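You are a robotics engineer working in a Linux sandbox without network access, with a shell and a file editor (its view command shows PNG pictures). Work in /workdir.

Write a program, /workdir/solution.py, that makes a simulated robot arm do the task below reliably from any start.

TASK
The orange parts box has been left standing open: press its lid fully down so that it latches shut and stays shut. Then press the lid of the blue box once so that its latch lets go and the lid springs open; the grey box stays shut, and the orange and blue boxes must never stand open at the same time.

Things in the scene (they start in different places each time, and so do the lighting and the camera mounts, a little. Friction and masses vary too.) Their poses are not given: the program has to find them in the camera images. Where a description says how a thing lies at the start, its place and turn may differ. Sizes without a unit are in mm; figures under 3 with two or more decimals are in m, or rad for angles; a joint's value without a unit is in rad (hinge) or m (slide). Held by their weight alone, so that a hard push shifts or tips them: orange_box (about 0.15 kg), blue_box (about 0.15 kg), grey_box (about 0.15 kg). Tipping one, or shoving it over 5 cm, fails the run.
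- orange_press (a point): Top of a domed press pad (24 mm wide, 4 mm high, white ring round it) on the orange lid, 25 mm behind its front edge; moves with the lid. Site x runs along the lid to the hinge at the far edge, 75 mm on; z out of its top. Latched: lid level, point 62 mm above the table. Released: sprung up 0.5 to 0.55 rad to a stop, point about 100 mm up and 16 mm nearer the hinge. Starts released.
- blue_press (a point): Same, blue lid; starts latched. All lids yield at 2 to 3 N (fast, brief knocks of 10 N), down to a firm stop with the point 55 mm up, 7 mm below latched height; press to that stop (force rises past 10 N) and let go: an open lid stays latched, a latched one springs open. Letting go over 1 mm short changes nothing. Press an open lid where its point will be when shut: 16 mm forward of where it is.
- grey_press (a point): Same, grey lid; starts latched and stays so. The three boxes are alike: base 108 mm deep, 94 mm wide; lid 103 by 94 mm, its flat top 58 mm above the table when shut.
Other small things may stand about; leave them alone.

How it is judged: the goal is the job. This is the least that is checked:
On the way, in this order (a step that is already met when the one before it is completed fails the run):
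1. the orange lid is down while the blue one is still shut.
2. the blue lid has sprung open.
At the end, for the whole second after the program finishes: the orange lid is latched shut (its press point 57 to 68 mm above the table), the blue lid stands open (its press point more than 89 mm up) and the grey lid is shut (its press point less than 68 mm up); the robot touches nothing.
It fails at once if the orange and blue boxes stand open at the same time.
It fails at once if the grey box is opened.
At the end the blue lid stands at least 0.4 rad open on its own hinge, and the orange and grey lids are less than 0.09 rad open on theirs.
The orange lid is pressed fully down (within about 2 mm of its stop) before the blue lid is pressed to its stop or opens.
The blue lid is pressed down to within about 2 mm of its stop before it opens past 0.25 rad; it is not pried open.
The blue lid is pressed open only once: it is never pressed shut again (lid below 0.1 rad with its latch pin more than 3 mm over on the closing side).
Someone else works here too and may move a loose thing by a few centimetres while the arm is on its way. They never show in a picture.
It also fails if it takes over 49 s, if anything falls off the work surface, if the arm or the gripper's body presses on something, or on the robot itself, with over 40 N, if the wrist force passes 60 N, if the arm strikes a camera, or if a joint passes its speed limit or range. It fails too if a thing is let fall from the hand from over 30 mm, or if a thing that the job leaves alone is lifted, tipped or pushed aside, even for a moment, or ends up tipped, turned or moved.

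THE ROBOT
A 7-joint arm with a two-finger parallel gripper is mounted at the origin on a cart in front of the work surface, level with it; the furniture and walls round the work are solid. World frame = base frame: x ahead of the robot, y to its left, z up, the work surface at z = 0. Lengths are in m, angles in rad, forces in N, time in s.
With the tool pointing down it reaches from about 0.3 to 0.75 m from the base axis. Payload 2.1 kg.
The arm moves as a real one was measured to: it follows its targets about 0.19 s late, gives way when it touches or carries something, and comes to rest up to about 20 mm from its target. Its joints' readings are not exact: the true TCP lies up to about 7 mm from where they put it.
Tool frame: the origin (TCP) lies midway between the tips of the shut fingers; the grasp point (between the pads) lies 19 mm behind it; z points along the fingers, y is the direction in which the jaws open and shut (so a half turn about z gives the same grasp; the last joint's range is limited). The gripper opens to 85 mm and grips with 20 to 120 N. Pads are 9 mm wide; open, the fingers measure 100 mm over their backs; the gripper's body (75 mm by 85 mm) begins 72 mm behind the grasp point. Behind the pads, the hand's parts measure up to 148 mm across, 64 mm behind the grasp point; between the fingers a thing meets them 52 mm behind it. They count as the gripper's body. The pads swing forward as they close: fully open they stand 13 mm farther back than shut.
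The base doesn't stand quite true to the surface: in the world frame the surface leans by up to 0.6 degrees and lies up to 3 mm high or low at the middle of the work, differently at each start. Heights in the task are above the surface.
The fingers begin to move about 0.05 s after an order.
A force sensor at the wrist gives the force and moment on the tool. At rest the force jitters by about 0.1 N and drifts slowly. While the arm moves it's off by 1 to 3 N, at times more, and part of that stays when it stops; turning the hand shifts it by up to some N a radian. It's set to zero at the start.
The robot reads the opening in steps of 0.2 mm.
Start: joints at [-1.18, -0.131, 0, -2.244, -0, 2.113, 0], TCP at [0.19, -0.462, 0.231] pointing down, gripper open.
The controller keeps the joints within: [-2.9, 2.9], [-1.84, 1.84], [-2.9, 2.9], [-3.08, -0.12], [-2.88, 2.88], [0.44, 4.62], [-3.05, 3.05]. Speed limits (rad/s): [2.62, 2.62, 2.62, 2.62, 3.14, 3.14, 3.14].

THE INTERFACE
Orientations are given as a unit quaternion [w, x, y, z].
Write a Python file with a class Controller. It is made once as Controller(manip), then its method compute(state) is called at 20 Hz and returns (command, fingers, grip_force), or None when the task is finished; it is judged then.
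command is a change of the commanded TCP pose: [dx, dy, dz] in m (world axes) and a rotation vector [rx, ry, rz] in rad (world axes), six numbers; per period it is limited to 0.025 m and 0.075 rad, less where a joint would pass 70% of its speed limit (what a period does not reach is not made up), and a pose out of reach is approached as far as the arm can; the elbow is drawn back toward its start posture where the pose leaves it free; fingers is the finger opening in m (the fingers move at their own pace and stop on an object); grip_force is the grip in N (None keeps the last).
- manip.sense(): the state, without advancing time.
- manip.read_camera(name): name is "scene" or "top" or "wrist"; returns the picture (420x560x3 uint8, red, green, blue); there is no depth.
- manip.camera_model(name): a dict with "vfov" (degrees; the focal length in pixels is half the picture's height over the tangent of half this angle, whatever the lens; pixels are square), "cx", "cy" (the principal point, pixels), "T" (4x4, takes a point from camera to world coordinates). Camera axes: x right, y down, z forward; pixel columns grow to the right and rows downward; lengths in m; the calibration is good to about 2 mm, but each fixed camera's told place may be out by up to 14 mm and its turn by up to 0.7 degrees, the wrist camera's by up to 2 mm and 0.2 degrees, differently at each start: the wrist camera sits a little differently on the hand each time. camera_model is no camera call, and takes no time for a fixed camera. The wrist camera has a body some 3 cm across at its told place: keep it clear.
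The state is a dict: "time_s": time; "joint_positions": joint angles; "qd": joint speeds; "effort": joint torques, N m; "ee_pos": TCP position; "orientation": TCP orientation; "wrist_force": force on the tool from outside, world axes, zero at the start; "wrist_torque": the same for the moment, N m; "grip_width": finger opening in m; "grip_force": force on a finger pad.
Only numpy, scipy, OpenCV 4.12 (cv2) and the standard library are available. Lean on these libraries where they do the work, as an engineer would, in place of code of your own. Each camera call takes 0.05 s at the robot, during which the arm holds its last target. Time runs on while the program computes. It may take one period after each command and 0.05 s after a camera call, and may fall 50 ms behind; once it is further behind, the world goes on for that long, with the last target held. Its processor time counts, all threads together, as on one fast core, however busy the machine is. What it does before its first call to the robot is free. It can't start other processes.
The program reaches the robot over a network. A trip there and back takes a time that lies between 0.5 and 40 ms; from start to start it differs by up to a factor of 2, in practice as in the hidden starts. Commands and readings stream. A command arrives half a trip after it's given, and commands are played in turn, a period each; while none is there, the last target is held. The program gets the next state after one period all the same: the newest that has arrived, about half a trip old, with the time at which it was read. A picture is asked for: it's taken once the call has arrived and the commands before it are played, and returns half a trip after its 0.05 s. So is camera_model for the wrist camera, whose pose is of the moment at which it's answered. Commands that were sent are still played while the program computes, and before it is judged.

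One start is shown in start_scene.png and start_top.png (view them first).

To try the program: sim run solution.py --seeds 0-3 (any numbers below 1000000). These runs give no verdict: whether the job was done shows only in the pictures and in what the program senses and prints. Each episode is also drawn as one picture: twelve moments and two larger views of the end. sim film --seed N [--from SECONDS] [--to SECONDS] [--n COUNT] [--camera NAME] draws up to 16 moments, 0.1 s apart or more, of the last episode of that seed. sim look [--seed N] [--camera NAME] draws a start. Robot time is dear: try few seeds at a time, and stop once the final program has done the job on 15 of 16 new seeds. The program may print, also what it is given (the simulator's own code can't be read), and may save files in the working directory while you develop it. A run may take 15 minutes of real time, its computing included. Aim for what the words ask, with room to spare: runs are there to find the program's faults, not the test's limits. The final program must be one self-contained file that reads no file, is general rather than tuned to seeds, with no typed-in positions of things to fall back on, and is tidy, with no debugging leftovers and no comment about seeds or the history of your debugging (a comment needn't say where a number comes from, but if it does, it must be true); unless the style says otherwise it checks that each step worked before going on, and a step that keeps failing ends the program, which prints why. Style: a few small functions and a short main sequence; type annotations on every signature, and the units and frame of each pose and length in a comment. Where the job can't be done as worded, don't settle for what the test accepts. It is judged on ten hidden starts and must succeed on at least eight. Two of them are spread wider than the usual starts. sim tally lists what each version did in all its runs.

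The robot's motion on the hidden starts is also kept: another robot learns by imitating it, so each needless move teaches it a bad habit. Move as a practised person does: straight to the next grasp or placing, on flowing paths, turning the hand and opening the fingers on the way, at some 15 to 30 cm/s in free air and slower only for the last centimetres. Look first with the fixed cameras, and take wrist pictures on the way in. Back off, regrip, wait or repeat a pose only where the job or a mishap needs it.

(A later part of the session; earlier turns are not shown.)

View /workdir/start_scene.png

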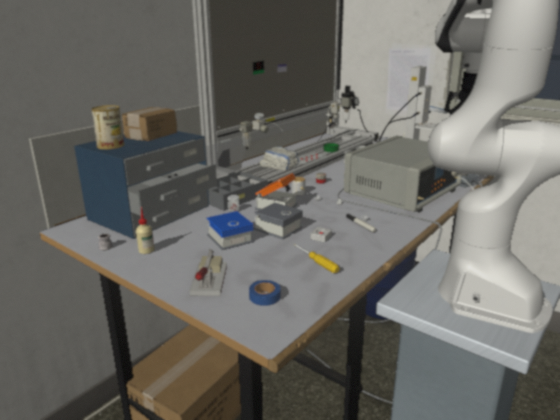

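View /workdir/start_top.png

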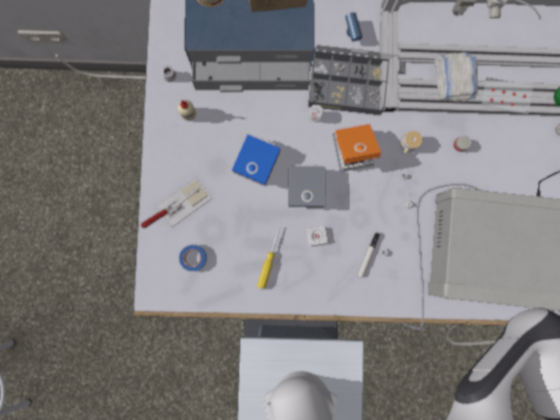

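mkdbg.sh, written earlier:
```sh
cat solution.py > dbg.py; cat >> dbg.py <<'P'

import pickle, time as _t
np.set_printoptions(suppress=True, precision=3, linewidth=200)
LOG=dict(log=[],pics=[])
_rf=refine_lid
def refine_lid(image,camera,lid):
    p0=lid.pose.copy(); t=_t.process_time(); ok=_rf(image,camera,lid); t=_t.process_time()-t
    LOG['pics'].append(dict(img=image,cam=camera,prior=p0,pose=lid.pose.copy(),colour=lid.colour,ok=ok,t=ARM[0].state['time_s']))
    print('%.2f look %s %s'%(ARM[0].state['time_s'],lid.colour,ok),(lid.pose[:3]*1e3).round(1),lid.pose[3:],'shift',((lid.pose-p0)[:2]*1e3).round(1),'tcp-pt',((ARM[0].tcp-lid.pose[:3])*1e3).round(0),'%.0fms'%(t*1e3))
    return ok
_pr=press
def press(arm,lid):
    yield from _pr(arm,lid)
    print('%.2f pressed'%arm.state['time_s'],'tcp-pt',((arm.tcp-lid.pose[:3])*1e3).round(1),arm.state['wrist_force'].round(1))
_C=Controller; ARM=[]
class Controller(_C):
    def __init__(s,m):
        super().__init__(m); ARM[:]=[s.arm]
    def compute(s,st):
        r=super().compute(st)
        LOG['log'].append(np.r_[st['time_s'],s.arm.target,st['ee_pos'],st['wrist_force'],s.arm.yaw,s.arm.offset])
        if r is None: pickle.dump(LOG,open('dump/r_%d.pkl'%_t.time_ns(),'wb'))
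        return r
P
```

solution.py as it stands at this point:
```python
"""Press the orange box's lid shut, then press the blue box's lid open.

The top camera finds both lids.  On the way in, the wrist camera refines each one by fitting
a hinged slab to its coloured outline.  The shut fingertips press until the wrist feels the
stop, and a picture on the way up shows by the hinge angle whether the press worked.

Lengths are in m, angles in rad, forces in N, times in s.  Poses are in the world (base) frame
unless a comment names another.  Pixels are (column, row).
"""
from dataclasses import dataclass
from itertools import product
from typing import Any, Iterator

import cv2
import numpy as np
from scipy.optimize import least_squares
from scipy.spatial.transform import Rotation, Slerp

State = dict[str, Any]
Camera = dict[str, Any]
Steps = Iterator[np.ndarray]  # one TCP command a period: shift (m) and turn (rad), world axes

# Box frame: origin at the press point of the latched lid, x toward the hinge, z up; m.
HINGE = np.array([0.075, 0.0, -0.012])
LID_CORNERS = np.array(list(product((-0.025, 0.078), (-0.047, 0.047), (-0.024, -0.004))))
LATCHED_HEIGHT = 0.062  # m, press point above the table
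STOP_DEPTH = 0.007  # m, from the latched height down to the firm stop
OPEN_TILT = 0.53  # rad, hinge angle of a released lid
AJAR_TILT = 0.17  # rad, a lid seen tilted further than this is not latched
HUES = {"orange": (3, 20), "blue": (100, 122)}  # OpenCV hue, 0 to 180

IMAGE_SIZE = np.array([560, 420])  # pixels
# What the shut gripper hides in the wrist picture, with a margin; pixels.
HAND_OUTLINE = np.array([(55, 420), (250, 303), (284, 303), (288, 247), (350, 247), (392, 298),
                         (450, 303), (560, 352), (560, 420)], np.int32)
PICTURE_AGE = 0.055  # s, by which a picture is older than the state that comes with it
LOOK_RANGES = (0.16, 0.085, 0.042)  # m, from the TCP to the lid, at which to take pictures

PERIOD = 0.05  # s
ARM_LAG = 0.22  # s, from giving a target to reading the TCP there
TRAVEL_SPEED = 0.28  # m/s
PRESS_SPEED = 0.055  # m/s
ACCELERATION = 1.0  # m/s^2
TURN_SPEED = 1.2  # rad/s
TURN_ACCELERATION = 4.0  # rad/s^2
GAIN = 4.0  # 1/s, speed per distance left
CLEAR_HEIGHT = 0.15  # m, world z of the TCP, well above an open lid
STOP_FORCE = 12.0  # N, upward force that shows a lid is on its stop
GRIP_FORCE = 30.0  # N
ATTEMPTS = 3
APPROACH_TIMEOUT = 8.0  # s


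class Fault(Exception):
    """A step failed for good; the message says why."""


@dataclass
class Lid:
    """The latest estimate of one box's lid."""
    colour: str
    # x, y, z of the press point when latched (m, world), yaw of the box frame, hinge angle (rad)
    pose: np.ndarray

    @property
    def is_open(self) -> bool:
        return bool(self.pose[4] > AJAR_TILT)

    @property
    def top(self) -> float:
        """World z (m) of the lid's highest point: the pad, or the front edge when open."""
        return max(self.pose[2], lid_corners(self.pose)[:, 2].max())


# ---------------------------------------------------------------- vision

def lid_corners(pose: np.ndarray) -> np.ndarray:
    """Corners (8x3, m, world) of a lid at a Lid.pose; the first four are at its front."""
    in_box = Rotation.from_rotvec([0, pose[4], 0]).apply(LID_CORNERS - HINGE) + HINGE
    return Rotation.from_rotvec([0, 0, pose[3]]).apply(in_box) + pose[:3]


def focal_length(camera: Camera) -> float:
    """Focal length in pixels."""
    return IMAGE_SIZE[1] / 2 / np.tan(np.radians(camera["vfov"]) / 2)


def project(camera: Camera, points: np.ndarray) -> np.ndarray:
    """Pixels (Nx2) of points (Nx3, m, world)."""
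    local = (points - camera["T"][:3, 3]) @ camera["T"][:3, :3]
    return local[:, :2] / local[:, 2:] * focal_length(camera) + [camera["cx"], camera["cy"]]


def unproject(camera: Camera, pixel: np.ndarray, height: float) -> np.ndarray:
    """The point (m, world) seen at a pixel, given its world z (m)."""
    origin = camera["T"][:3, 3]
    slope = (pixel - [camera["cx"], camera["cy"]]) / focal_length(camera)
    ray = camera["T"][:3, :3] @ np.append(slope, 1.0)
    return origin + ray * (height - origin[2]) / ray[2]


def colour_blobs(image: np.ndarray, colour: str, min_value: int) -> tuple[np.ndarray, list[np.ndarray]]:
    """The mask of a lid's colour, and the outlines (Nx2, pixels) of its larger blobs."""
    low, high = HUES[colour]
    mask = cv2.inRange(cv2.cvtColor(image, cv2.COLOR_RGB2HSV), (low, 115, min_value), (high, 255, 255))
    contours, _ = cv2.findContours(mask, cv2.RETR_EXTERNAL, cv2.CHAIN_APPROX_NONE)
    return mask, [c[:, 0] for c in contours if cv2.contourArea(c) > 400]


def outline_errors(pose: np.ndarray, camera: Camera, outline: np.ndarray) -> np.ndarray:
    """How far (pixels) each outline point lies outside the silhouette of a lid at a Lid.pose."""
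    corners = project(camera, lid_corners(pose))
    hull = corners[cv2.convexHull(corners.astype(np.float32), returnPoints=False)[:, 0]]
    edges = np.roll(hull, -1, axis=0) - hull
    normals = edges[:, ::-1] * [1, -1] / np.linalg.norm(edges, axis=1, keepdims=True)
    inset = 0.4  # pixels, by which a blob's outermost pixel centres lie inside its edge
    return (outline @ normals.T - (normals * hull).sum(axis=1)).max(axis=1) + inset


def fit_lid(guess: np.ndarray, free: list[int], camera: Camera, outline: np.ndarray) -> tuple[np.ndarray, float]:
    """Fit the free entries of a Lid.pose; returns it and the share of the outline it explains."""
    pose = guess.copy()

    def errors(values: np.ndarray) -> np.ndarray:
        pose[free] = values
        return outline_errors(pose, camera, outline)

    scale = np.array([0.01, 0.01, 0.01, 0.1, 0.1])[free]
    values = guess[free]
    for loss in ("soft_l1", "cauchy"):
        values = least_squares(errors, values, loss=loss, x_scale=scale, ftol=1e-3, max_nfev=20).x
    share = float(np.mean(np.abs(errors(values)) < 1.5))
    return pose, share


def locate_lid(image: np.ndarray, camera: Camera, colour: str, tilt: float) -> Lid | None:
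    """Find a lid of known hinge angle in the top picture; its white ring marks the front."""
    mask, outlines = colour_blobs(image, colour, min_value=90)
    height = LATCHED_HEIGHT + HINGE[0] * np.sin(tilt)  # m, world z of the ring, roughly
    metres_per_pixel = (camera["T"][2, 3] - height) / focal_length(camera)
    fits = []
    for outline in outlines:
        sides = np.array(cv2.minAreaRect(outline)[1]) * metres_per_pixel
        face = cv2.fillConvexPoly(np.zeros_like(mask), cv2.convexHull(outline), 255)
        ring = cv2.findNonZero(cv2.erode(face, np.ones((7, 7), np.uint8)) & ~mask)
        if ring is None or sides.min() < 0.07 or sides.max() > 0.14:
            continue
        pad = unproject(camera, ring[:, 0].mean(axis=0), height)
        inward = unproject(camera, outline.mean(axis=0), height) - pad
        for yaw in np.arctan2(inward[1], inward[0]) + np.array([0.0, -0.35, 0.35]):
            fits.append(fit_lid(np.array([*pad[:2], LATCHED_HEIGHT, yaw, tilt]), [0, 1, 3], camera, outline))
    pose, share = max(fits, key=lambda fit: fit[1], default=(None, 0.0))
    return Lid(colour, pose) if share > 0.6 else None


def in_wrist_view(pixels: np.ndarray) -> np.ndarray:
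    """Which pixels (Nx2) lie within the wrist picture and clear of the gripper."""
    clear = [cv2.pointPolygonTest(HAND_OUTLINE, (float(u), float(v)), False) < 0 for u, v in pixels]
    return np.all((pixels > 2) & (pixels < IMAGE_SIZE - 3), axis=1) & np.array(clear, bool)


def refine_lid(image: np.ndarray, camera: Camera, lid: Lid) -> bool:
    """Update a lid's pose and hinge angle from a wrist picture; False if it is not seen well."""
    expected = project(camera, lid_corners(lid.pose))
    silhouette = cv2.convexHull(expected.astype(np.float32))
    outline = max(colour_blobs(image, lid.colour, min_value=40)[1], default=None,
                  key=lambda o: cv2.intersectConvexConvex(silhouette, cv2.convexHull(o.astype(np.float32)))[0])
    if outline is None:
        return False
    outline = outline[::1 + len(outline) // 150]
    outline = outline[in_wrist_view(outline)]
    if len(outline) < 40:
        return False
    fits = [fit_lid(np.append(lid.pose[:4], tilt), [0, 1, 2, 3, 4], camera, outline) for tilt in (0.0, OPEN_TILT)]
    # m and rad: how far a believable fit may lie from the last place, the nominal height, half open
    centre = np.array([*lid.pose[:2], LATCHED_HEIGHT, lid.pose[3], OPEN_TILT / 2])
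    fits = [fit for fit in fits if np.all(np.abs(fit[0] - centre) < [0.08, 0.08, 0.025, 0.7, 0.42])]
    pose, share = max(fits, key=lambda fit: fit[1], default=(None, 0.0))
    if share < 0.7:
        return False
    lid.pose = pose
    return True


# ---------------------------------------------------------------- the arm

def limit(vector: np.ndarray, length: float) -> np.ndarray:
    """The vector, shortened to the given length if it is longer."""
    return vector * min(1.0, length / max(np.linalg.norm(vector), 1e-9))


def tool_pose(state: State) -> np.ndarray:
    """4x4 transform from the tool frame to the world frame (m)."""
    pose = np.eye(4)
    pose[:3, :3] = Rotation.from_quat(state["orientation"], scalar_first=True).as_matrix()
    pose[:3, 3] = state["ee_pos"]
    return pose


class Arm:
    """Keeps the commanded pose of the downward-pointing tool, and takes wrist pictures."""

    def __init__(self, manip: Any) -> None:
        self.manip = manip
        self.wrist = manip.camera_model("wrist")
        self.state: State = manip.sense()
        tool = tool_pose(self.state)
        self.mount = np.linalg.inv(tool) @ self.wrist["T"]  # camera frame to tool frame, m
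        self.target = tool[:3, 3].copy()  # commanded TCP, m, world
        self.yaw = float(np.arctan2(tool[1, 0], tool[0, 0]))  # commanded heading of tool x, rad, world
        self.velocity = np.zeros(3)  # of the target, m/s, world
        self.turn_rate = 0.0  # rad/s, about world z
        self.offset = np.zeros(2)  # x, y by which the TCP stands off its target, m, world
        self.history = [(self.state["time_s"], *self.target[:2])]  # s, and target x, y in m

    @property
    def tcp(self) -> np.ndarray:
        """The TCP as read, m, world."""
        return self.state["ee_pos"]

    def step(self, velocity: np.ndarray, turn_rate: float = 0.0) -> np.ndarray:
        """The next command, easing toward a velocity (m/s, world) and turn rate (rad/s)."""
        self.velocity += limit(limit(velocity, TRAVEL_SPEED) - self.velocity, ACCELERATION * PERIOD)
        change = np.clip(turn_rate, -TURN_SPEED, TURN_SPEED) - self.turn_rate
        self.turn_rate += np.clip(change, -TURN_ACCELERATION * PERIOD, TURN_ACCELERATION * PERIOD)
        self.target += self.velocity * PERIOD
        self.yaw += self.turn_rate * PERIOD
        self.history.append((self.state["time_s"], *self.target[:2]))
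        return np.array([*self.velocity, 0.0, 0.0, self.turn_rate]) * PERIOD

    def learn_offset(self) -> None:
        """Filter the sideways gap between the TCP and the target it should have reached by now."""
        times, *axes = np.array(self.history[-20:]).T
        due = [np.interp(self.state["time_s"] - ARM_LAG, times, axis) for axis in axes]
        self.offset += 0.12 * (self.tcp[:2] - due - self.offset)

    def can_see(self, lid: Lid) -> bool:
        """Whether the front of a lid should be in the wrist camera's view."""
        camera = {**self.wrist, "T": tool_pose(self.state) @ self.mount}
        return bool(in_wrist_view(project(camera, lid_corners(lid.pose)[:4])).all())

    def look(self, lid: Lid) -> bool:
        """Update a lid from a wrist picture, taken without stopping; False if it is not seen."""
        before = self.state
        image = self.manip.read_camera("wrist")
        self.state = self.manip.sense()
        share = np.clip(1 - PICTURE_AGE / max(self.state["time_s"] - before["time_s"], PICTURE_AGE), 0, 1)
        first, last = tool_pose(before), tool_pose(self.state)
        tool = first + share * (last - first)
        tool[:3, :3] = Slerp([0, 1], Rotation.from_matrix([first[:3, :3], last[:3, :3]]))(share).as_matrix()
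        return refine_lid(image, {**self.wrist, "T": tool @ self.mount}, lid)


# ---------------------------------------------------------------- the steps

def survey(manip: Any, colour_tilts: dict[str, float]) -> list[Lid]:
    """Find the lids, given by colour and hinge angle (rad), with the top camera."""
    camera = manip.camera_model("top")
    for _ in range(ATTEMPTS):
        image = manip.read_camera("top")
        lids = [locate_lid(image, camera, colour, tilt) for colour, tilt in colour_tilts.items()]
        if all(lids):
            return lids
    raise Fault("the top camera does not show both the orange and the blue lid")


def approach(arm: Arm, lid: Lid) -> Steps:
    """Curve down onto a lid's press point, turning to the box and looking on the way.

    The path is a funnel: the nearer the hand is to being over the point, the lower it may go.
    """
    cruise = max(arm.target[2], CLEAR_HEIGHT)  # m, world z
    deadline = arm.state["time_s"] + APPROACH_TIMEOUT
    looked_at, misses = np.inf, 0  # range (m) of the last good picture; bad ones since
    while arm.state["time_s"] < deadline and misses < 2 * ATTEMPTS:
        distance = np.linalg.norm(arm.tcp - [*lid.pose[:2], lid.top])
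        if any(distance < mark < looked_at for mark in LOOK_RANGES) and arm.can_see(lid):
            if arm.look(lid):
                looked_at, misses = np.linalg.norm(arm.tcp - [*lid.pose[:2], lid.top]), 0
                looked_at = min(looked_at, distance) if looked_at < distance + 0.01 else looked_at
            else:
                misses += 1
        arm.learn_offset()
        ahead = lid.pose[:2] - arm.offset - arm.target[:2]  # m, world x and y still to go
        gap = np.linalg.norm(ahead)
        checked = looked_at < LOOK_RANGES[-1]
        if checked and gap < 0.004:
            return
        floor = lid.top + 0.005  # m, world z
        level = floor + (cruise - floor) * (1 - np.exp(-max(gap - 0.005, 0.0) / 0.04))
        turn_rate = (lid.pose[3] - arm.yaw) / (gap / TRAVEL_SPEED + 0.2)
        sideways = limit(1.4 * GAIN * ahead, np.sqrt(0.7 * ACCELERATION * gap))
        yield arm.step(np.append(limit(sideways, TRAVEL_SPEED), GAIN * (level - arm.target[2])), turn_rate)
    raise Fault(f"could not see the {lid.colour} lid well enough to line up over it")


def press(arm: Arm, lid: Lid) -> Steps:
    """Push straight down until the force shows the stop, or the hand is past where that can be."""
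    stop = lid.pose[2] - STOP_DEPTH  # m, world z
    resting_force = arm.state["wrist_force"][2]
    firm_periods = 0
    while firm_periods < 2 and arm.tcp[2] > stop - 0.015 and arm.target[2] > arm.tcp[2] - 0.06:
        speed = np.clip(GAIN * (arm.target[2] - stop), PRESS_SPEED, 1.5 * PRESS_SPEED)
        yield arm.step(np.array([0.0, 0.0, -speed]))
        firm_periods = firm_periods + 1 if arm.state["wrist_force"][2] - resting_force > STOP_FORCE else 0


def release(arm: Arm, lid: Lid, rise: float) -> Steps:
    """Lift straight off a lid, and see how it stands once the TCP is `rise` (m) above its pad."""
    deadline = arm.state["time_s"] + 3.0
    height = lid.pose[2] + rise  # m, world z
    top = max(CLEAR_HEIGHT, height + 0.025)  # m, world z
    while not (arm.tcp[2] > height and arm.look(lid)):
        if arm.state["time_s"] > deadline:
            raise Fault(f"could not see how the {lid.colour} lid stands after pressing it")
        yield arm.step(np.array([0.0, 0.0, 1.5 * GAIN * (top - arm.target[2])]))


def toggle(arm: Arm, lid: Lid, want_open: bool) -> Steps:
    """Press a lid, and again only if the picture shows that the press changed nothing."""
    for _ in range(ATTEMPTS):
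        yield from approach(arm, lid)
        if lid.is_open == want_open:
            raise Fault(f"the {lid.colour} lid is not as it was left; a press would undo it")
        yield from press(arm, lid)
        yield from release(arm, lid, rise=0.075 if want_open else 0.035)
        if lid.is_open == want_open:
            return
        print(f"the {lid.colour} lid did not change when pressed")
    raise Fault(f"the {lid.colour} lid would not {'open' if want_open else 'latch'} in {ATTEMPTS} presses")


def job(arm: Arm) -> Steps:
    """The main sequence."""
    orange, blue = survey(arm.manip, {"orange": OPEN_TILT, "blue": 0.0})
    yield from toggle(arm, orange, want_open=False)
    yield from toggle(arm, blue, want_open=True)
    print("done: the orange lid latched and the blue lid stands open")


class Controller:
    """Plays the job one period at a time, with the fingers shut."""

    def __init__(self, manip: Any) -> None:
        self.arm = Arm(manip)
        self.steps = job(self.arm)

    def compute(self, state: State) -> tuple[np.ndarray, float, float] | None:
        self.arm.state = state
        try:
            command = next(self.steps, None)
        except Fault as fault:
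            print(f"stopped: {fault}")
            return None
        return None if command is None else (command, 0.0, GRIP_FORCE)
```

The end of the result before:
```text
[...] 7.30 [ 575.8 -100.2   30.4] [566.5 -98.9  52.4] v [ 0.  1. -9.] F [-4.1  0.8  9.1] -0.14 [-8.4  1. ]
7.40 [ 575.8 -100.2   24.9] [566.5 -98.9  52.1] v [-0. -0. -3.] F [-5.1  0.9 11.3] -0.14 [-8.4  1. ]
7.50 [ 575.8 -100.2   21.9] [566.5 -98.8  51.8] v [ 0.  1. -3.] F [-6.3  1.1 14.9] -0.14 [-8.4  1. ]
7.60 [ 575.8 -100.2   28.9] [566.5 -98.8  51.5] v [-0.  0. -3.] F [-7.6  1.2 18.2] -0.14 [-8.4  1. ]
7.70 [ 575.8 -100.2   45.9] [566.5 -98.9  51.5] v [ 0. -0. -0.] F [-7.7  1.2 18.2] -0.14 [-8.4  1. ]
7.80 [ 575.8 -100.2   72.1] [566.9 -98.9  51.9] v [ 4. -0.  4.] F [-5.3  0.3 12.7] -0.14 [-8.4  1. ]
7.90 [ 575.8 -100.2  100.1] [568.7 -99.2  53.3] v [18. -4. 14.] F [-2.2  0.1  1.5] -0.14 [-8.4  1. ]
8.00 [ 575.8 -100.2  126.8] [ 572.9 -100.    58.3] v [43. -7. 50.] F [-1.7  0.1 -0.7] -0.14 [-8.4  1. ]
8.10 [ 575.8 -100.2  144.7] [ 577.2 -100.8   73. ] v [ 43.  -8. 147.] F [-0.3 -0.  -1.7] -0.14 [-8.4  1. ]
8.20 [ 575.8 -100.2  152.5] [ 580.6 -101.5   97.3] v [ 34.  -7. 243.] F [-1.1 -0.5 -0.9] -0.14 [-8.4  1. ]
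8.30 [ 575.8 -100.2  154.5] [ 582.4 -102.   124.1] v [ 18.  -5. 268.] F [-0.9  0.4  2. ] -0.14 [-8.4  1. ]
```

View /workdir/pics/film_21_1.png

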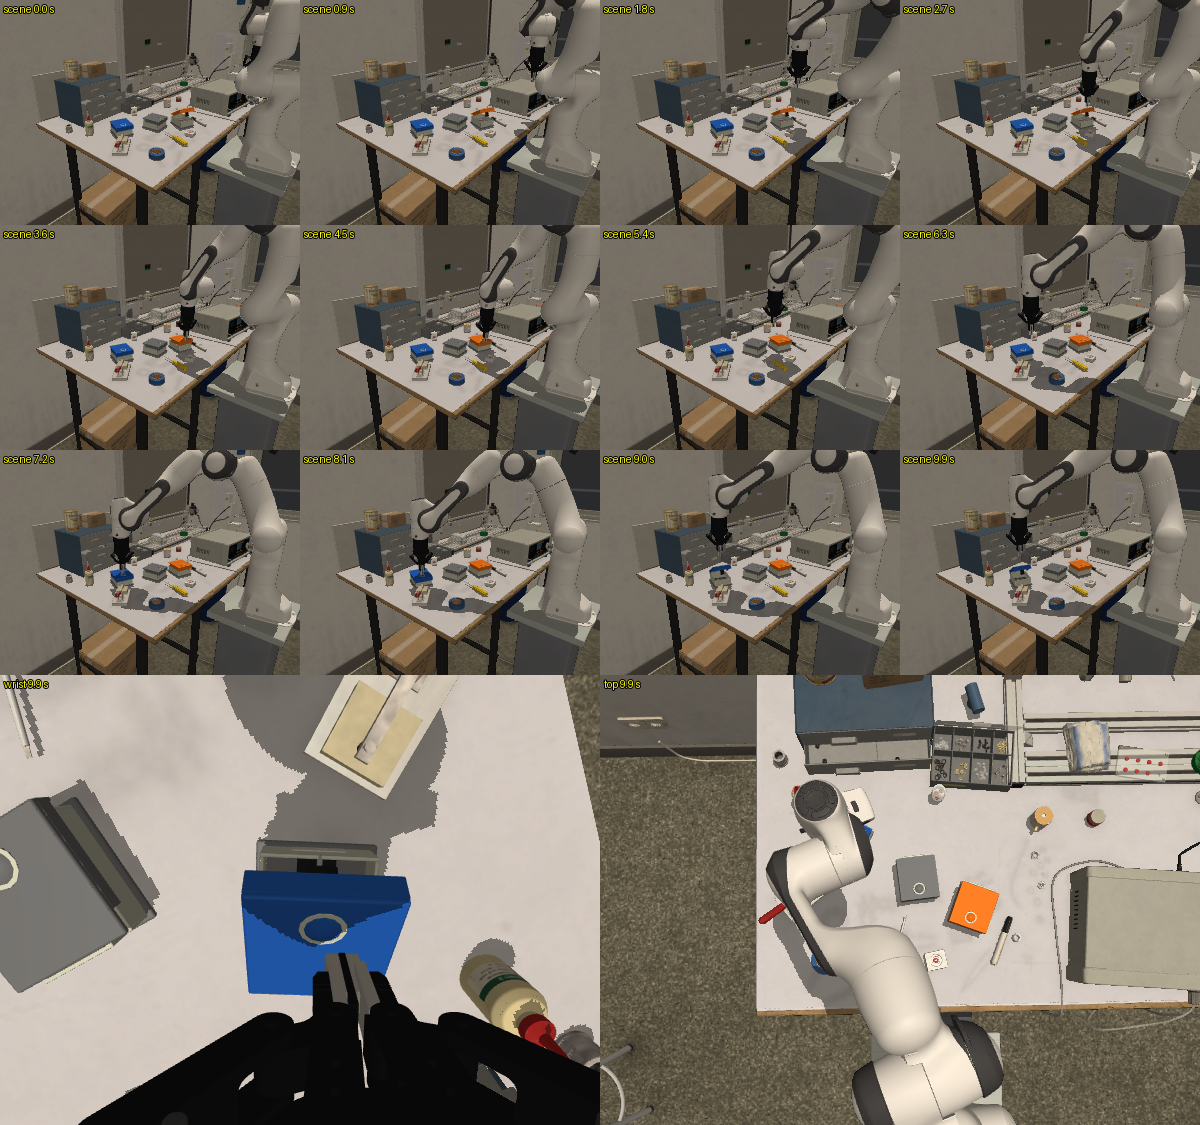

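```bash
cd /workdir; python3 - <<'E'
s=open('solution.py').read()
def rep(a,b):
    global s
    assert s.count(a)==1,a
    s=s.replace(a,b)
rep('''AJAR_TILT = 0.17  # rad, a lid seen tilted further than this is not latched
''','''SWINGING = (0.12, 0.45)  # rad, a lid seen between these angles is neither shut nor open yet
''')
rep("ARM_LAG = 0.22","ARM_LAG = 0.25")
rep("self.pose[4] > AJAR_TILT","self.pose[4] > OPEN_TILT / 2")
rep('''        return max(self.pose[2], lid_corners(self.pose)[:, 2].max())
''','''        return max(self.pose[2], lid_corners(self.pose)[:, 2].max())

    def pad_at(self, height: float) -> np.ndarray:
        """World x, y (m) of the press point once it is pushed down its arc to a world z (m)."""
        radius, rest = np.linalg.norm(HINGE), np.arctan2(-HINGE[2], HINGE[0])
        angle = np.arcsin(np.clip((height - self.pose[2] - HINGE[2]) / radius, 0.0, 1.0))
        angle = np.clip(angle, rest, rest + (OPEN_TILT if self.is_open else 0.0))
        inward = np.array([np.cos(self.pose[3]), np.sin(self.pose[3])])
        return self.pose[:2] + inward * (HINGE[0] - radius * np.cos(angle))
''')
a=s.index('def approach(');b=s.index('class Controller')
s=s[:a]+'''def steer(arm: Arm, lid: Lid) -> tuple[np.ndarray, float, float]:
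    """Velocity (m/s, world x, y) and turn rate (rad/s) to get over a lid, and the gap (m) left."""
    ahead = lid.pad_at(lid.top) - arm.offset - arm.target[:2]
    gap = float(np.linalg.norm(ahead))
    velocity = limit(1.4 * GAIN * ahead, min(TRAVEL_SPEED, np.sqrt(0.7 * ACCELERATION * gap)))
    return velocity, (lid.pose[3] - arm.yaw) / (gap / TRAVEL_SPEED + 0.2), gap


def approach(arm: Arm, lid: Lid) -> Steps:
    """Curve down to just above a lid's pad, turning to the box and looking on the way.

    The path is a funnel: the nearer the hand is to being over the pad, the lower it may go.
    So if the box has been moved, the hand keeps its height until it is over the pad again.
    """
    cruise = max(arm.target[2], CLEAR_HEIGHT)  # m, world z
    deadline = arm.state["time_s"] + APPROACH_TIMEOUT
    marks = list(LOOK_RANGES)
    while arm.state["time_s"] < deadline:
        distance = np.linalg.norm(arm.tcp - [*lid.pad_at(lid.top), lid.top])
        if marks and distance < marks[0] and arm.can_see(lid) and arm.look(lid):
            marks = [mark for mark in marks if mark < distance]
        arm.learn_offset()
        sideways, turn_rate, gap = steer(arm, lid)
        if not marks and gap < 0.004:
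            return
        floor = lid.top + 0.005  # m, world z
        level = floor + (cruise - floor) * (1 - np.exp(-max(gap - 0.005, 0.0) / 0.04))
        yield arm.step(np.append(sideways, GAIN * (level - arm.target[2])), turn_rate)
    raise Fault(f"could not see the {lid.colour} lid well enough to line up over it")


def press(arm: Arm, lid: Lid) -> Steps:
    """Push the pad down until the force shows the stop, or the hand is past where that can be.

    The fingertips grip the lid, so they follow the pad's arc; straight down would drag the box.
    """
    stop = lid.pose[2] - STOP_DEPTH  # m, world z
    resting_force = arm.state["wrist_force"][2]
    firm_periods = 0
    while firm_periods < 2 and arm.tcp[2] > stop - 0.02 and arm.target[2] > arm.tcp[2] - 0.06:
        arm.learn_offset()
        sideways = 2.5 * GAIN * (lid.pad_at(arm.target[2]) - arm.offset - arm.target[:2])
        speed = np.clip(GAIN * (arm.target[2] - stop), PRESS_SPEED, 1.5 * PRESS_SPEED)
        yield arm.step(np.append(sideways, -speed))
        firm_periods = firm_periods + 1 if arm.state["wrist_force"][2] - resting_force > STOP_FORCE else 0


def release(arm: Arm, lid: Lid, onward: Lid | None) -> Steps:
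    """Lift off a lid, set out for the next one if there is one, and see how the lid comes to stand.

    An unlatched lid rises slowly: it shows soon that it is not shut, but takes longer to be open.
    """
    wait = 0.4 if onward else 0.85  # s, from the fingertips leaving the lid to the picture
    deadline = arm.state["time_s"] + RELEASE_TIMEOUT
    look_time = np.inf
    while arm.state["time_s"] < deadline:
        if arm.tcp[2] > lid.pose[2] and look_time == np.inf:
            look_time = arm.state["time_s"] + wait
        if arm.state["time_s"] >= look_time:
            if arm.look(lid) and not SWINGING[0] < lid.pose[4] < SWINGING[1]:
                return
            look_time, onward = arm.state["time_s"] + 0.15, None
        leaving = onward and arm.target[2] > CLEAR_HEIGHT - 0.03
        sideways, turn_rate, _ = steer(arm, onward) if leaving else (np.zeros(2), 0.0, 0.0)
        yield arm.step(np.append(sideways / 2, GAIN * (CLEAR_HEIGHT - arm.target[2])), turn_rate / 2)
    raise Fault(f"could not see the {lid.colour} lid either shut or fully open after pressing it")


def toggle(arm: Arm, lid: Lid, want_open: bool, onward: Lid | None) -> Steps:
    """Press a lid, and again only if the pictures show that the press changed nothing."""
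    for _ in range(ATTEMPTS):
        yield from approach(arm, lid)
        if lid.is_open != want_open:
            yield from press(arm, lid)
        yield from release(arm, lid, onward)
        if lid.is_open == want_open:
            return
        print(f"the {lid.colour} lid did not change when pressed")
    raise Fault(f"the {lid.colour} lid would not {'open' if want_open else 'latch'} in {ATTEMPTS} presses")


def job(arm: Arm) -> Steps:
    """The main sequence."""
    orange, blue = survey(arm.manip, {"orange": OPEN_TILT, "blue": 0.0})
    yield from toggle(arm, orange, want_open=False, onward=blue)
    yield from toggle(arm, blue, want_open=True, onward=None)
    print("done: the orange lid latched and the blue lid stands open")


'''+s[b:]
rep("APPROACH_TIMEOUT = 8.0  # s\n","APPROACH_TIMEOUT = 8.0  # s\nRELEASE_TIMEOUT = 4.0  # s\n")
open('solution.py','w').write(s)
E
sh mkdbg.sh; mv dump/r_* old/; sim run dbg.py --seeds 0-5 | grep -v drawn
```

```text
seed 0: ran (9.62 s)
  peaks (forces smoothed over 0.04 s; joint_speed as a share of its limit): {'wrist_N': 17.97, 'joint_speed': 0.17}
  printed:
    1.88 look orange True [ 554.5 -146.5   56.4] [-0.274  0.544] shift [-6.2 -6.7] tcp-pt [-51. -43. 169.] 21ms
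    2.40 look orange True [ 556.4 -147.5   59.1] [-0.27   0.536] shift [ 1.9 -1. ] tcp-pt [  5.  -6. 106.] 27ms
    2.56 look orange True [ 555.7 -146.4   60.4] [-0.269  0.559] shift [-0.7  1.1] tcp-pt [11. -4. 77.] 24ms
    4.01 pressed tcp-pt [ 6.9 -2.2 -6.9] [-3.1  0.9 13.5]
    5.02 look orange True [ 552.9 -147.3   60.4] [-0.256  0.006] shift [-2.8 -0.8] tcp-pt [11. 23. 80.] 19ms
    5.17 look blue True [589.6   2.4  57.5] [0.442 0.017] shift [-7.3 -5.4] tcp-pt [ -22. -104.   84.] 24ms
    5.68 look blue True [592.7   2.5  57.5] [0.439 0.037] shift [3.1 0.1] tcp-pt [-19. -20.  70.] 22ms
    6.05 look blue True [593.1   4.7  60. ] [0.447 0.007] shift [0.5 2.3] tcp-pt [-12.  -3.  29.] 24ms
    6.90 pressed tcp-pt [-0.8 -0.8 -3.9] [-7.8 -1.4 14.6]
    8.32 look blue True [602.8   0.6  59.5] [0.507 0.559] shift [ 9.6 -4.2] tcp-pt [ 4.  1. 80.] 27ms
    done: the orange lid latched and the blue lid stands open
seed 1: ran (10.19 s)
  peaks (forces smoothed over 0.04 s; joint_speed as a share of its limit): {'wrist_N': 21.53, 'joint_speed': 0.25}
  printed:
    1.74 look orange True [401.6 -83.9  54.9] [-0.369  0.546] shift [  4.8 -27.3] tcp-pt [-30. -47. 168.] 25ms
    2.26 look orange True [405.2 -85.2  57.9] [-0.364  0.534] shift [ 3.5 -1.3] tcp-pt [ -2.   2. 110.] 26ms
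    2.47 look orange True [405.8 -83.7  60.1] [-0.366  0.531] shift [0.6 1.5] tcp-pt [ 2. -1. 73.] 26ms
    3.87 pressed tcp-pt [ 6.  -1.  -6.8] [-3.5  2.9 15.5]
    4.83 look orange True [417.1 -88.   60.2] [-0.347 -0.025] shift [11.3 -4.3] tcp-pt [ 3. 19. 79.] 20ms
    5.85 look blue True [596.3 215.8  48.6] [-0.362  0.008] shift [ 17.5 -20.9] tcp-pt [-72. -68. 102.] 29ms
    6.37 look blue True [595.3 211.6  54.4] [-0.368 -0.001] shift [-0.9 -4.2] tcp-pt [-15.  -4.  62.] 23ms
    6.58 look blue True [594.6 212.1  57.8] [-0.368 -0.024] shift [-0.8  0.5] tcp-pt [-7. -2. 29.] 25ms
    7.47 pressed tcp-pt [ 1.  -0.8 -5. ] [-3.9  0.5 14.6]
    8.89 look blue True [604.5 214.5  57.4] [-0.446  0.514] shift [10.   2.4] tcp-pt [ 4.  0. 82.] 23ms
    done: the orange lid latched and the blue lid stands open
seed 2: ran (10.6 s)
  peaks (forces smoothed over 0.04 s; joint_speed as a share of its limit): {'wrist_N': 19.61, 'joint_speed': 0.25}; upsets: ['orange_box was moved 19 mm at 3.0 s']
  printed:
    2.68 look orange True [445.7 174.6  55.6] [-0.205  0.53 ] shift [-10.  -11.8] tcp-pt [-15. -55. 169.] 24ms
    3.14 look orange True [464.  166.6  60.7] [-0.197  0.525] shift [18.3 -8. ] tcp-pt [ -0.   3. 107.] 24ms
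    3.36 look orange True [463.6 168.8  58.9] [-0.193  0.543] shift [-0.3  2.2] tcp-pt [ 3.  7. 72.] 27ms
    4.91 pressed tcp-pt [ 6.6  2.6 -6.9] [-2.5 -0.5 15.2]
    5.87 look orange True [460.6 168.7  57.1] [-0.184  0.004] shift [-3.  -0.1] tcp-pt [23. -3. 82.] 25ms
    6.28 look blue False [606.5 147.7  62. ] [-0.165  0.   ] shift [0. 0.] tcp-pt [-67.   8.  86.] 22ms
    6.40 look blue True [599.9 139.1  53.1] [-0.152  0.051] shift [-6.6 -8.6] tcp-pt [-39.  14.  87.] 27ms
    6.57 look blue True [599.1 139.1  60. ] [-0.149 -0.031] shift [-0.7  0. ] tcp-pt [-21.  12.  66.] 23ms
    6.98 look blue True [598.6 139.6  58.5] [-0.15  -0.006] shift [-0.6  0.4] tcp-pt [-7.  1. 31.] 22ms
    7.88 pressed tcp-pt [-0.1  0.9 -4.5] [-4.5 -0.1 14.1]
    9.29 look blue True [607.7 139.1  57.6] [-0.173  0.548] shift [ 9.1 -0.5] tcp-pt [ 5. -1. 82.] 28ms
    done: the orange lid latched and the blue lid stands open
seed 3: ran (10.22 s)
  peaks (forces smoothed over 0.04 s; joint_speed as a share of its limit): {'wrist_N': 19.03, 'joint_speed': 0.2}; upsets: ['orange_box was moved 25 mm at 2.0 s']
  printed:
    2.42 look orange True [517.3  53.1  55.5] [0.19  0.538] shift [-14.8  22.9] tcp-pt [-10. -59. 163.] 24ms
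    2.83 look orange True [519.8  54.   56.7] [0.195 0.533] shift [2.5 0.8] tcp-pt [ 15. -15. 119.] 23ms
    3.19 look orange True [520.7  55.9  58.9] [0.195 0.525] shift [0.9 2. ] tcp-pt [21.  0. 74.] 27ms
    4.54 pressed tcp-pt [ 4.4  0.8 -7.5] [-3.3  0.5 13.6]
    5.50 look orange True [520.3  56.1  56.3] [ 0.21  -0.007] shift [-0.4  0.1] tcp-pt [  9. -24.  82.] 24ms
    5.62 look blue True [ 572.9 -100.8   58.9] [-0.143 -0.021] shift [4.4 3.4] tcp-pt [-41. 118.  83.] 27ms
    6.23 look blue True [569.1 -99.6  57.4] [-0.144 -0.026] shift [-3.9  1.2] tcp-pt [-14.  18.  71.] 24ms
    6.60 look blue True [568.3 -98.5  56.1] [-0.148 -0.009] shift [-0.7  1.2] tcp-pt [-6.  3. 31.] 22ms
    7.50 pressed tcp-pt [-0.7  1.5 -4.3] [-5.5  1.2 14.8]
    8.92 look blue True [ 575.8 -102.2   56.7] [-0.143  0.539] shift [ 7.5 -3.7] tcp-pt [ 6.  1. 83.] 27ms
    done: the orange lid latched and the blue lid stands open
seed 4: ran (10.38 s)
  peaks (forces smoothed over 0.04 s; joint_speed as a share of its limit): {'wrist_N': 18.76, 'joint_speed': 0.26}
  printed:
    2.88 look orange True [575.1 188.7  54.8] [-0.115  0.542] shift [14.1 -7.6] tcp-pt [-42. -55. 170.] 26ms
    3.40 look orange True [576.9 188.   57.5] [-0.112  0.52 ] shift [ 1.8 -0.7] tcp-pt [  7.  -9. 111.] 28ms
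    3.62 look orange True [575.2 189.   57.4] [-0.108  0.55 ] shift [-1.7  1. ] tcp-pt [16. -4. 74.] 28ms
    4.92 pressed tcp-pt [ 9.2  0.4 -3.2] [ 0.3 -1.1 12.8]
    5.83 look orange True [570.6 188.1  57.9] [-0.098  0.007] shift [-4.6 -0.9] tcp-pt [ 4. -7. 78.] 19ms
    5.95 look blue True [506.   51.   60.6] [ 0.048 -0.002] shift [ 17.3 -16.3] tcp-pt [ 62. 118.  80.] 25ms
    6.52 look blue True [503.   53.9  58.2] [0.051 0.   ] shift [-3.   2.9] tcp-pt [18. 23. 70.] 25ms
    6.92 look blue True [502.7  57.2  58. ] [0.05  0.007] shift [-0.3  3.2] tcp-pt [-6. -1. 33.] 27ms
    7.72 pressed tcp-pt [-6.6 -0.1 -2.2] [-4.3 -0.4 14.8]
    9.08 look blue True [511.9  56.3  57.6] [0.049 0.55 ] shift [ 9.2 -0.9] tcp-pt [-0. -1. 83.] 19ms
    done: the orange lid latched and the blue lid stands open
seed 5: ran (10.29 s)
  peaks (forces smoothed over 0.04 s; joint_speed as a share of its limit): {'wrist_N': 20.38, 'joint_speed': 0.2}
  printed:
    1.83 look orange True [ 550.7 -169.2   50.5] [-0.276  0.548] shift [  0.7 -10.4] tcp-pt [-56. -35. 174.] 24ms
    2.34 look orange True [ 552.2 -169.3   56.4] [-0.277  0.537] shift [ 1.5 -0.1] tcp-pt [  4.  -5. 111.] 17ms
    2.56 look orange True [ 552.8 -167.6   54.5] [-0.271  0.559] shift [0.6 1.7] tcp-pt [12. -5. 75.] 24ms
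    3.91 pressed tcp-pt [ 7.9 -2.4 -4.5] [-1.9  0.3 12.9]
    4.88 look orange True [ 550.6 -168.8   53.3] [-0.256  0.008] shift [-2.1 -1.2] tcp-pt [ 8. 16. 85.] 17ms
    5.93 look blue True [563.4 191.5  53.3] [-0.378 -0.013] shift [ 1.4 -6.6] tcp-pt [-10. -83.  91.] 27ms
    6.40 look blue True [564.9 193.4  55.9] [-0.377  0.005] shift [1.5 1.9] tcp-pt [-20. -18.  62.] 27ms
    6.67 look blue True [565.1 195.   56.7] [-0.375  0.   ] shift [0.2 1.6] tcp-pt [-14.  -8.  29.] 26ms
    7.62 pressed tcp-pt [-1.2 -0.6 -2.9] [-6.3 -1.7 14.8]
    8.98 look blue True [574.6 196.4  57.9] [-0.447  0.532] shift [9.5 1.5] tcp-pt [ 5.  0. 82.] 27ms
    done: the orange lid latched and the blue lid stands open
6 run
```

```bash
cd /workdir; cat > a7.py <<'E'
import pickle,glob,numpy as np,cv2,sys
import solution as S
np.set_printoptions(suppress=True,linewidth=200,precision=3)
rng=np.random.default_rng(0)
P=[p for f in sorted(glob.glob('dump/r_*')) for p in pickle.load(open(f,'rb'))['pics']]
if len(P)>90: P=[P[i] for i in rng.permutation(len(P))[:90]]
def light(im):
    g=rng.uniform(.55,1.35)*rng.uniform(.9,1.1,3); return np.clip(im*g+rng.uniform(0,14)+rng.normal(0,2,im.shape),0,255).astype('u1')
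for name,r,lt in(('30mm',.03,0),('50mm',.05,0),('70mm',.07,0),('light',.02,1)):
    n=miss=bad=0
    for p in P:
        if not p['ok']: continue
        for k in range(3):
            a=rng.uniform(0,6.28);pose=p['pose']+[r*np.cos(a),r*np.sin(a),0,rng.uniform(-.3,.3),0]
            l=S.Lid(p['colour'],pose);ok=S.refine_lid(light(p['img']) if lt else p['img'],p['cam'],l);n+=1
            if not ok: miss+=1
            elif np.linalg.norm((l.pose-p['pose'])[:2])>.004 or abs(l.pose[4]-p['pose'][4])>.08: bad+=1;print('   bad',p['colour'],l.pose-p['pose'])
    print(name,n,'miss',miss,'bad',bad)
f=[p for p in P if not p['ok']]
if f: cv2.imwrite('m.png',np.hstack([cv2.polylines(p['img'][:,:,::-1].copy(),[S.HAND_OUTLINE],True,(0,255,0)) for p in f[:3]]))
for d in pickle.load(open('starts.pkl','rb')):
    for c,t in(('orange',.53),('blue',0)):
        l=S.locate_lid(d['top'],d['top_m'],c,t); e=[]
        for k in range(8):
            m=S.locate_lid(light(d['top']),d['top_m'],c,t); e.append('X' if m is None else '%.0f/%.2f'%(1e3*np.linalg.norm((m.pose-l.pose)[:2]),abs(m.pose[3]-l.pose[3])))
        print(c,l.pose[[0,1,3]],*e)
E
python3 a7.py
```

View /workdir/m.png

```text
30mm 144 miss 0 bad 0
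50mm 144 miss 19 bad 0
70mm 144 miss 47 bad 0
light 144 miss 8 bad 0
orange [ 0.397 -0.057 -0.39 ] 0/0.01 0/0.00 5/0.01 0/0.01 4/0.02 0/0.00 8/0.02 8/0.02
blue [ 0.579  0.237 -0.397] 0/0.04 0/0.01 0/0.02 X 1/0.03 0/0.02 0/0.00 0/0.01
orange [ 0.561 -0.14  -0.303] 0/0.00 0/0.00 X 0/0.01 1/0.01 1/0.01 0/0.00 1/0.02
blue [0.597 0.008 0.402] 0/0.00 0/0.01 0/0.00 0/0.00 0/0.00 1/0.01 1/0.00 1/0.02
orange [0.532 0.03  0.163] 0/0.00 0/0.00 0/0.01 0/0.00 0/0.00 2/0.00 0/0.00 0/0.01
blue [ 0.569 -0.104 -0.173] 0/0.00 0/0.01 1/0.01 0/0.01 0/0.00 0/0.00 0/0.00 2/0.01
orange [ 0.456  0.186 -0.202] 0/0.00 0/0.00 0/0.00 0/0.00 0/0.00 0/0.00 0/0.02 0/0.01
blue [ 0.606  0.148 -0.169] 0/0.00 0/0.00 0/0.00 0/0.00 1/0.01 0/0.01 0/0.00 0/0.00
orange [ 0.561  0.196 -0.085] 0/0.00 0/0.01 0/0.00 0/0.00 0/0.01 0/0.00 0/0.01 0/0.00
blue [ 0.489  0.067 -0.006] 1/0.04 0/0.00 0/0.02 0/0.01 1/0.02 1/0.04 1/0.02 1/0.02
orange [ 0.55  -0.159 -0.321] 0/0.00 0/0.01 1/0.04 1/0.04 0/0.01 X 0/0.00 0/0.02
blue [ 0.562  0.198 -0.419] 2/0.07 0/0.00 2/0.07 1/0.01 1/0.02 0/0.00 0/0.00 0/0.01
orange [ 0.632 -0.16   0.006] 1/0.03 1/0.05 X 1/0.02 0/0.00 1/0.01 X 0/0.01
blue [ 0.597  0.203 -0.364] X 0/0.01 0/0.00 0/0.00 0/0.01 0/0.00 X 3/0.09
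orange [ 0.544  0.1   -0.168] 0/0.00 0/0.00 0/0.01 3/0.01 1/0.01 0/0.01 0/0.00 0/0.01
blue [ 0.524 -0.173  0.267] 1/0.00 1/0.00 0/0.00 0/0.00 3/0.01 1/0.05 0/0.01 0/0.00
orange [ 0.594 -0.078  0.214] 0/0.00 0/0.01 0/0.00 1/0.00 0/0.01 1/0.04 1/0.03 1/0.04
blue [0.468 0.143 0.548] 0/0.00 1/0.07 0/0.00 0/0.01 0/0.00 X 5/0.04 1/0.01
orange [ 0.455 -0.112  0.005] 1/0.03 0/0.00 1/0.05 1/0.04 0/0.01 1/0.04 1/0.02 0/0.00
blue [0.527 0.1   0.245] 0/0.00 0/0.00 0/0.00 1/0.02 0/0.00 1/0.00 0/0.00 0/0.00
orange [0.389 0.187 0.222] 9/0.01 1/0.01 1/0.01 0/0.00 5/0.01 1/0.01 1/0.01 1/0.01
blue [ 0.586 -0.125 -0.171] 0/0.00 0/0.01 0/0.00 0/0.00 1/0.00 0/0.00 0/0.01 4/0.01
orange [ 0.553 -0.14  -0.442] 0/0.00 1/0.00 2/0.02 1/0.02 0/0.00 1/0.00 0/0.00 0/0.00
blue [ 0.532 -0.009 -0.16 ] 0/0.01 0/0.00 2/0.04 2/0.01 X 1/0.02 1/0.01 X
orange [ 0.641 -0.093 -0.371] 0/0.00 0/0.00 0/0.00 0/0.00 2/0.05 0/0.00 2/0.01 0/0.00
blue [ 0.578  0.069 -0.362] 0/0.00 1/0.04 X X 0/0.00 0/0.01 1/0.02 2/0.07
orange [ 0.498 -0.155  0.148] 0/0.01 1/0.01 0/0.04 1/0.05 1/0.06 1/0.04 1/0.03 1/0.05
blue [0.655 0.159 0.152] 0/0.00 0/0.00 4/0.00 0/0.01 0/0.00 0/0.00 X 0/0.00
```

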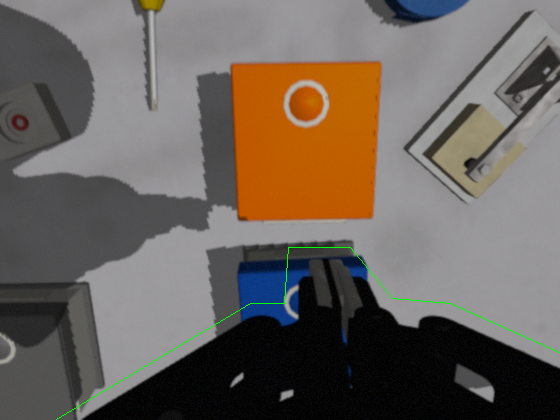

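```bash
cd /workdir; python3 - <<'E'
s=open('solution.py').read()
def rep(a,b):
    global s
    assert s.count(a)==1,a
    s=s.replace(a,b)
rep('''  # OpenCV hue, 0 to 180
''','''  # OpenCV hue, 0 to 180
SATURATIONS = (115, 80, 150)  # least saturation (0 to 255) of a lid, tried in turn
''')
rep('HUES = {"orange": (3, 20), "blue": (100, 122)}','HUES = {"orange": (3, 21), "blue": (98, 124)}')
rep("colour: str, min_value: int)","colour: str, saturation: int)")
rep("(low, 115, min_value)","(low, saturation, 35)")
rep('''colour: str, tilt: float) -> Lid | None:''','''colour: str, tilt: float, saturation: int) -> Lid | None:''')
rep("colour_blobs(image, colour, min_value=90)","colour_blobs(image, colour, saturation)")
rep("def refine_lid(image: np.ndarray, camera: Camera, lid: Lid) -> bool:","def refine_lid(image: np.ndarray, camera: Camera, lid: Lid, saturation: int) -> bool:")
rep('''    expected = project(camera, lid_corners(lid.pose))
    silhouette = cv2.convexHull(expected.astype(np.float32))
''','''    corners = lid_corners(lid.pose)
    silhouette = cv2.convexHull(project(camera, corners).astype(np.float32))
''')
rep("colour_blobs(image, lid.colour, min_value=40)","colour_blobs(image, lid.colour, saturation)")
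rep('''    outline = outline[::1 + len(outline) // 150]
''','''    middle = corners.mean(axis=0)  # m, world
    shift = unproject(camera, np.array(cv2.minAreaRect(outline)[0]), middle[2]) - middle
    outline = outline[::1 + len(outline) // 150]
''')
rep('''    fits = [fit_lid(np.append(lid.pose[:4], tilt), [0, 1, 2, 3, 4], camera, outline) for tilt in (0.0, OPEN_TILT)]
''','''    fits = [fit_lid(np.array([*(lid.pose[:3] + shift), lid.pose[3], tilt]), [0, 1, 2, 3, 4], camera, outline)
            for tilt in (0.0, OPEN_TILT)]
''')
rep("< [0.08, 0.08, 0.025, 0.7, 0.42]","< [0.1, 0.1, 0.025, 0.7, 0.42]")
rep('''        return refine_lid(image, {**self.wrist, "T": tool @ self.mount}, lid)
''','''        camera = {**self.wrist, "T": tool @ self.mount}
        return any(refine_lid(image, camera, lid, saturation) for saturation in SATURATIONS)
''')
rep('''        self.state = self.manip.sense()
''','''        self.state = self.manip.sense()
        self.next_look = self.state["time_s"] + LOOK_INTERVAL
''')
rep('''  # s, and target x, y in m
''','''  # s, and target x, y in m
        self.next_look = 0.0  # s, earliest time for another picture
''')
rep('''at which to take pictures
''','''at which to take pictures
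LOOK_INTERVAL = 0.2  # s between pictures at least, since each holds the arm's target briefly
''')
rep('''        """Update a lid from a wrist picture, taken without stopping; False if it is not seen."""
''','''        """Update a lid from a wrist picture taken on the move; False if too soon or not seen."""
        if self.state["time_s"] < self.next_look:
            return False
''')
a=s.index('def survey(');b=s.index('def steer(')
s=s[:a]+'''def survey(manip: Any, tilts: dict[str, float]) -> list[Lid]:
    """Find the lids, given by colour and hinge angle (rad), with the top camera."""
    camera = manip.camera_model("top")
    found: dict[str, Lid | None] = dict.fromkeys(tilts)
    for _ in range(ATTEMPTS):
        image = manip.read_camera("top")
        for colour, saturation in product(tilts, SATURATIONS):
            found[colour] = found[colour] or locate_lid(image, camera, colour, tilts[colour], saturation)
        if all(found.values()):
            return list(found.values())
    raise Fault(f"the top camera shows no {' or '.join(c for c in found if not found[c])} lid")


'''+s[b:]
a=s.index('    look_time = np.inf');b=s.index('    raise Fault(f"could not see the {lid.colour} lid either')
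s=s[:a]+'''    look_time = np.inf
    arm.offset[:] = 0.0  # it comes from joint friction, which turns round as the arm starts up
    while arm.state["time_s"] < deadline:
        if arm.tcp[2] > lid.pose[2]:
            look_time = min(look_time, arm.state["time_s"] + wait)
        if arm.state["time_s"] >= look_time:
            if arm.look(lid) and not SWINGING[0] < lid.pose[4] < SWINGING[1]:
                return
            onward = None
        if onward and arm.target[2] > CLEAR_HEIGHT - 0.03:
            sideways, turn_rate, _ = steer(arm, onward)
            sideways, turn_rate = sideways / 2, turn_rate / 2  # keeps this lid in view
        else:
            sideways, turn_rate = 2.5 * GAIN * (pad - arm.target[:2]), 0.0
        yield arm.step(np.append(limit(sideways, TRAVEL_SPEED / 2), GAIN * (CLEAR_HEIGHT - arm.target[2])), turn_rate)
'''.replace("            sideways, turn_rate = sideways / 2, turn_rate / 2  # keeps this lid in view\n","").replace("        yield arm.step(np.append(limit(sideways, TRAVEL_SPEED / 2), GAIN * (CLEAR_HEIGHT - arm.target[2])), turn_rate)\n","        sideways = limit(sideways, TRAVEL_SPEED / 2)  # keeps this lid in view for the picture\n        yield arm.step(np.append(sideways, GAIN * (CLEAR_HEIGHT - arm.target[2])), turn_rate / 2)\n")+s[b:]
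rep('''    look_time = np.inf
''','''    look_time = np.inf
    pad = lid.pose[:2].copy()  # m, world x and y
''')
open('solution.py','w').write(s)
t=open('mkdbg.sh').read().replace('def refine_lid(image,camera,lid)','def refine_lid(image,camera,lid,sat)').replace('_rf(image,camera,lid)','_rf(image,camera,lid,sat)');open('mkdbg.sh','w').write(t)
t=open('a7.py').read().replace("ok=S.refine_lid(light(p['img']) if lt else p['img'],p['cam'],l)","im=light(p['img']) if lt else p['img'];ok=any(S.refine_lid(im,p['cam'],l,s) for s in S.SATURATIONS)").replace("S.locate_lid(","loc(").replace("def light","def loc(*a):\n    for s in S.SATURATIONS:\n        l=S.locate_lid(*a,s)\n        if l: return l\ndef light");open('a7.py','w').write(t)
E
python3 a7.py
```

```text
30mm 144 miss 0 bad 0
50mm 144 miss 0 bad 0
70mm 144 miss 0 bad 0
light 144 miss 1 bad 0
orange [ 0.397 -0.057 -0.39 ] 0/0.01 0/0.00 0/0.00 0/0.01 1/0.01 0/0.00 0/0.00 0/0.01
blue [ 0.579  0.237 -0.397] 0/0.04 0/0.01 0/0.02 1/0.05 1/0.03 0/0.02 0/0.00 0/0.01
orange [ 0.561 -0.14  -0.303] 0/0.00 0/0.00 0/0.01 0/0.00 0/0.00 0/0.00 0/0.00 0/0.01
blue [0.597 0.008 0.402] 0/0.00 0/0.01 0/0.00 0/0.00 0/0.00 1/0.01 0/0.00 0/0.00
orange [0.532 0.03  0.163] 0/0.00 0/0.00 0/0.01 0/0.00 0/0.00 0/0.00 0/0.00 0/0.01
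blue [ 0.569 -0.104 -0.173] 0/0.00 0/0.01 0/0.00 0/0.01 0/0.00 0/0.00 0/0.00 2/0.01
orange [ 0.456  0.186 -0.202] 0/0.00 0/0.00 0/0.00 0/0.00 0/0.00 0/0.00 0/0.01 0/0.01
blue [ 0.606  0.148 -0.169] 0/0.00 0/0.00 0/0.00 0/0.00 1/0.01 0/0.01 0/0.00 0/0.00
orange [ 0.561  0.196 -0.085] 0/0.00 0/0.01 0/0.00 0/0.00 0/0.01 0/0.00 0/0.01 0/0.00
blue [ 0.489  0.067 -0.006] 1/0.04 0/0.00 0/0.02 0/0.01 1/0.02 1/0.04 1/0.02 1/0.02
orange [ 0.55  -0.159 -0.317] 0/0.00 0/0.01 0/0.01 1/0.03 0/0.01 0/0.02 0/0.00 0/0.01
blue [ 0.562  0.198 -0.419] 2/0.07 0/0.00 2/0.07 1/0.01 1/0.02 0/0.00 0/0.00 0/0.01
orange [ 0.632 -0.16   0.006] 1/0.03 1/0.05 1/0.02 1/0.02 0/0.00 0/0.01 1/0.02 0/0.01
blue [ 0.597  0.203 -0.364] 0/0.01 0/0.01 0/0.00 0/0.00 0/0.01 0/0.00 0/0.01 3/0.09
orange [ 0.544  0.1   -0.168] 0/0.00 0/0.00 0/0.01 0/0.01 0/0.00 0/0.01 0/0.00 0/0.01
blue [ 0.524 -0.172  0.266] 0/0.00 0/0.00 0/0.00 0/0.00 0/0.00 1/0.01 0/0.00 0/0.00
orange [ 0.593 -0.078  0.216] 0/0.00 0/0.00 0/0.00 1/0.00 0/0.01 1/0.04 1/0.03 1/0.03
blue [0.468 0.143 0.548] 0/0.00 1/0.07 0/0.00 0/0.01 0/0.00 0/0.00 1/0.04 0/0.00
orange [ 0.455 -0.112  0.005] 1/0.03 0/0.00 1/0.05 1/0.04 0/0.01 1/0.04 1/0.02 0/0.00
blue [0.527 0.1   0.245] 0/0.00 0/0.00 0/0.00 1/0.02 0/0.00 0/0.01 0/0.00 0/0.00
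orange [0.389 0.187 0.222] 1/0.01 1/0.01 1/0.01 0/0.00 2/0.01 1/0.01 1/0.01 1/0.01
blue [ 0.585 -0.125 -0.173] 0/0.00 0/0.01 0/0.00 0/0.00 0/0.00 0/0.00 0/0.01 0/0.01
orange [ 0.553 -0.14  -0.442] 0/0.00 0/0.00 1/0.03 0/0.01 0/0.00 0/0.00 0/0.00 0/0.00
blue [ 0.532 -0.009 -0.16 ] 0/0.01 0/0.00 2/0.04 2/0.01 1/0.00 1/0.02 1/0.01 2/0.01
orange [ 0.641 -0.093 -0.371] 0/0.00 0/0.00 0/0.00 0/0.00 2/0.05 0/0.00 0/0.00 0/0.00
blue [ 0.578  0.069 -0.362] 0/0.00 1/0.04 0/0.01 0/0.00 0/0.00 0/0.01 1/0.02 2/0.07
orange [ 0.498 -0.155  0.148] 0/0.01 1/0.01 0/0.01 1/0.05 1/0.05 1/0.04 1/0.03 1/0.05
blue [0.655 0.159 0.153] 0/0.00 0/0.00 0/0.01 0/0.00 0/0.00 0/0.00 1/0.03 0/0.00
```

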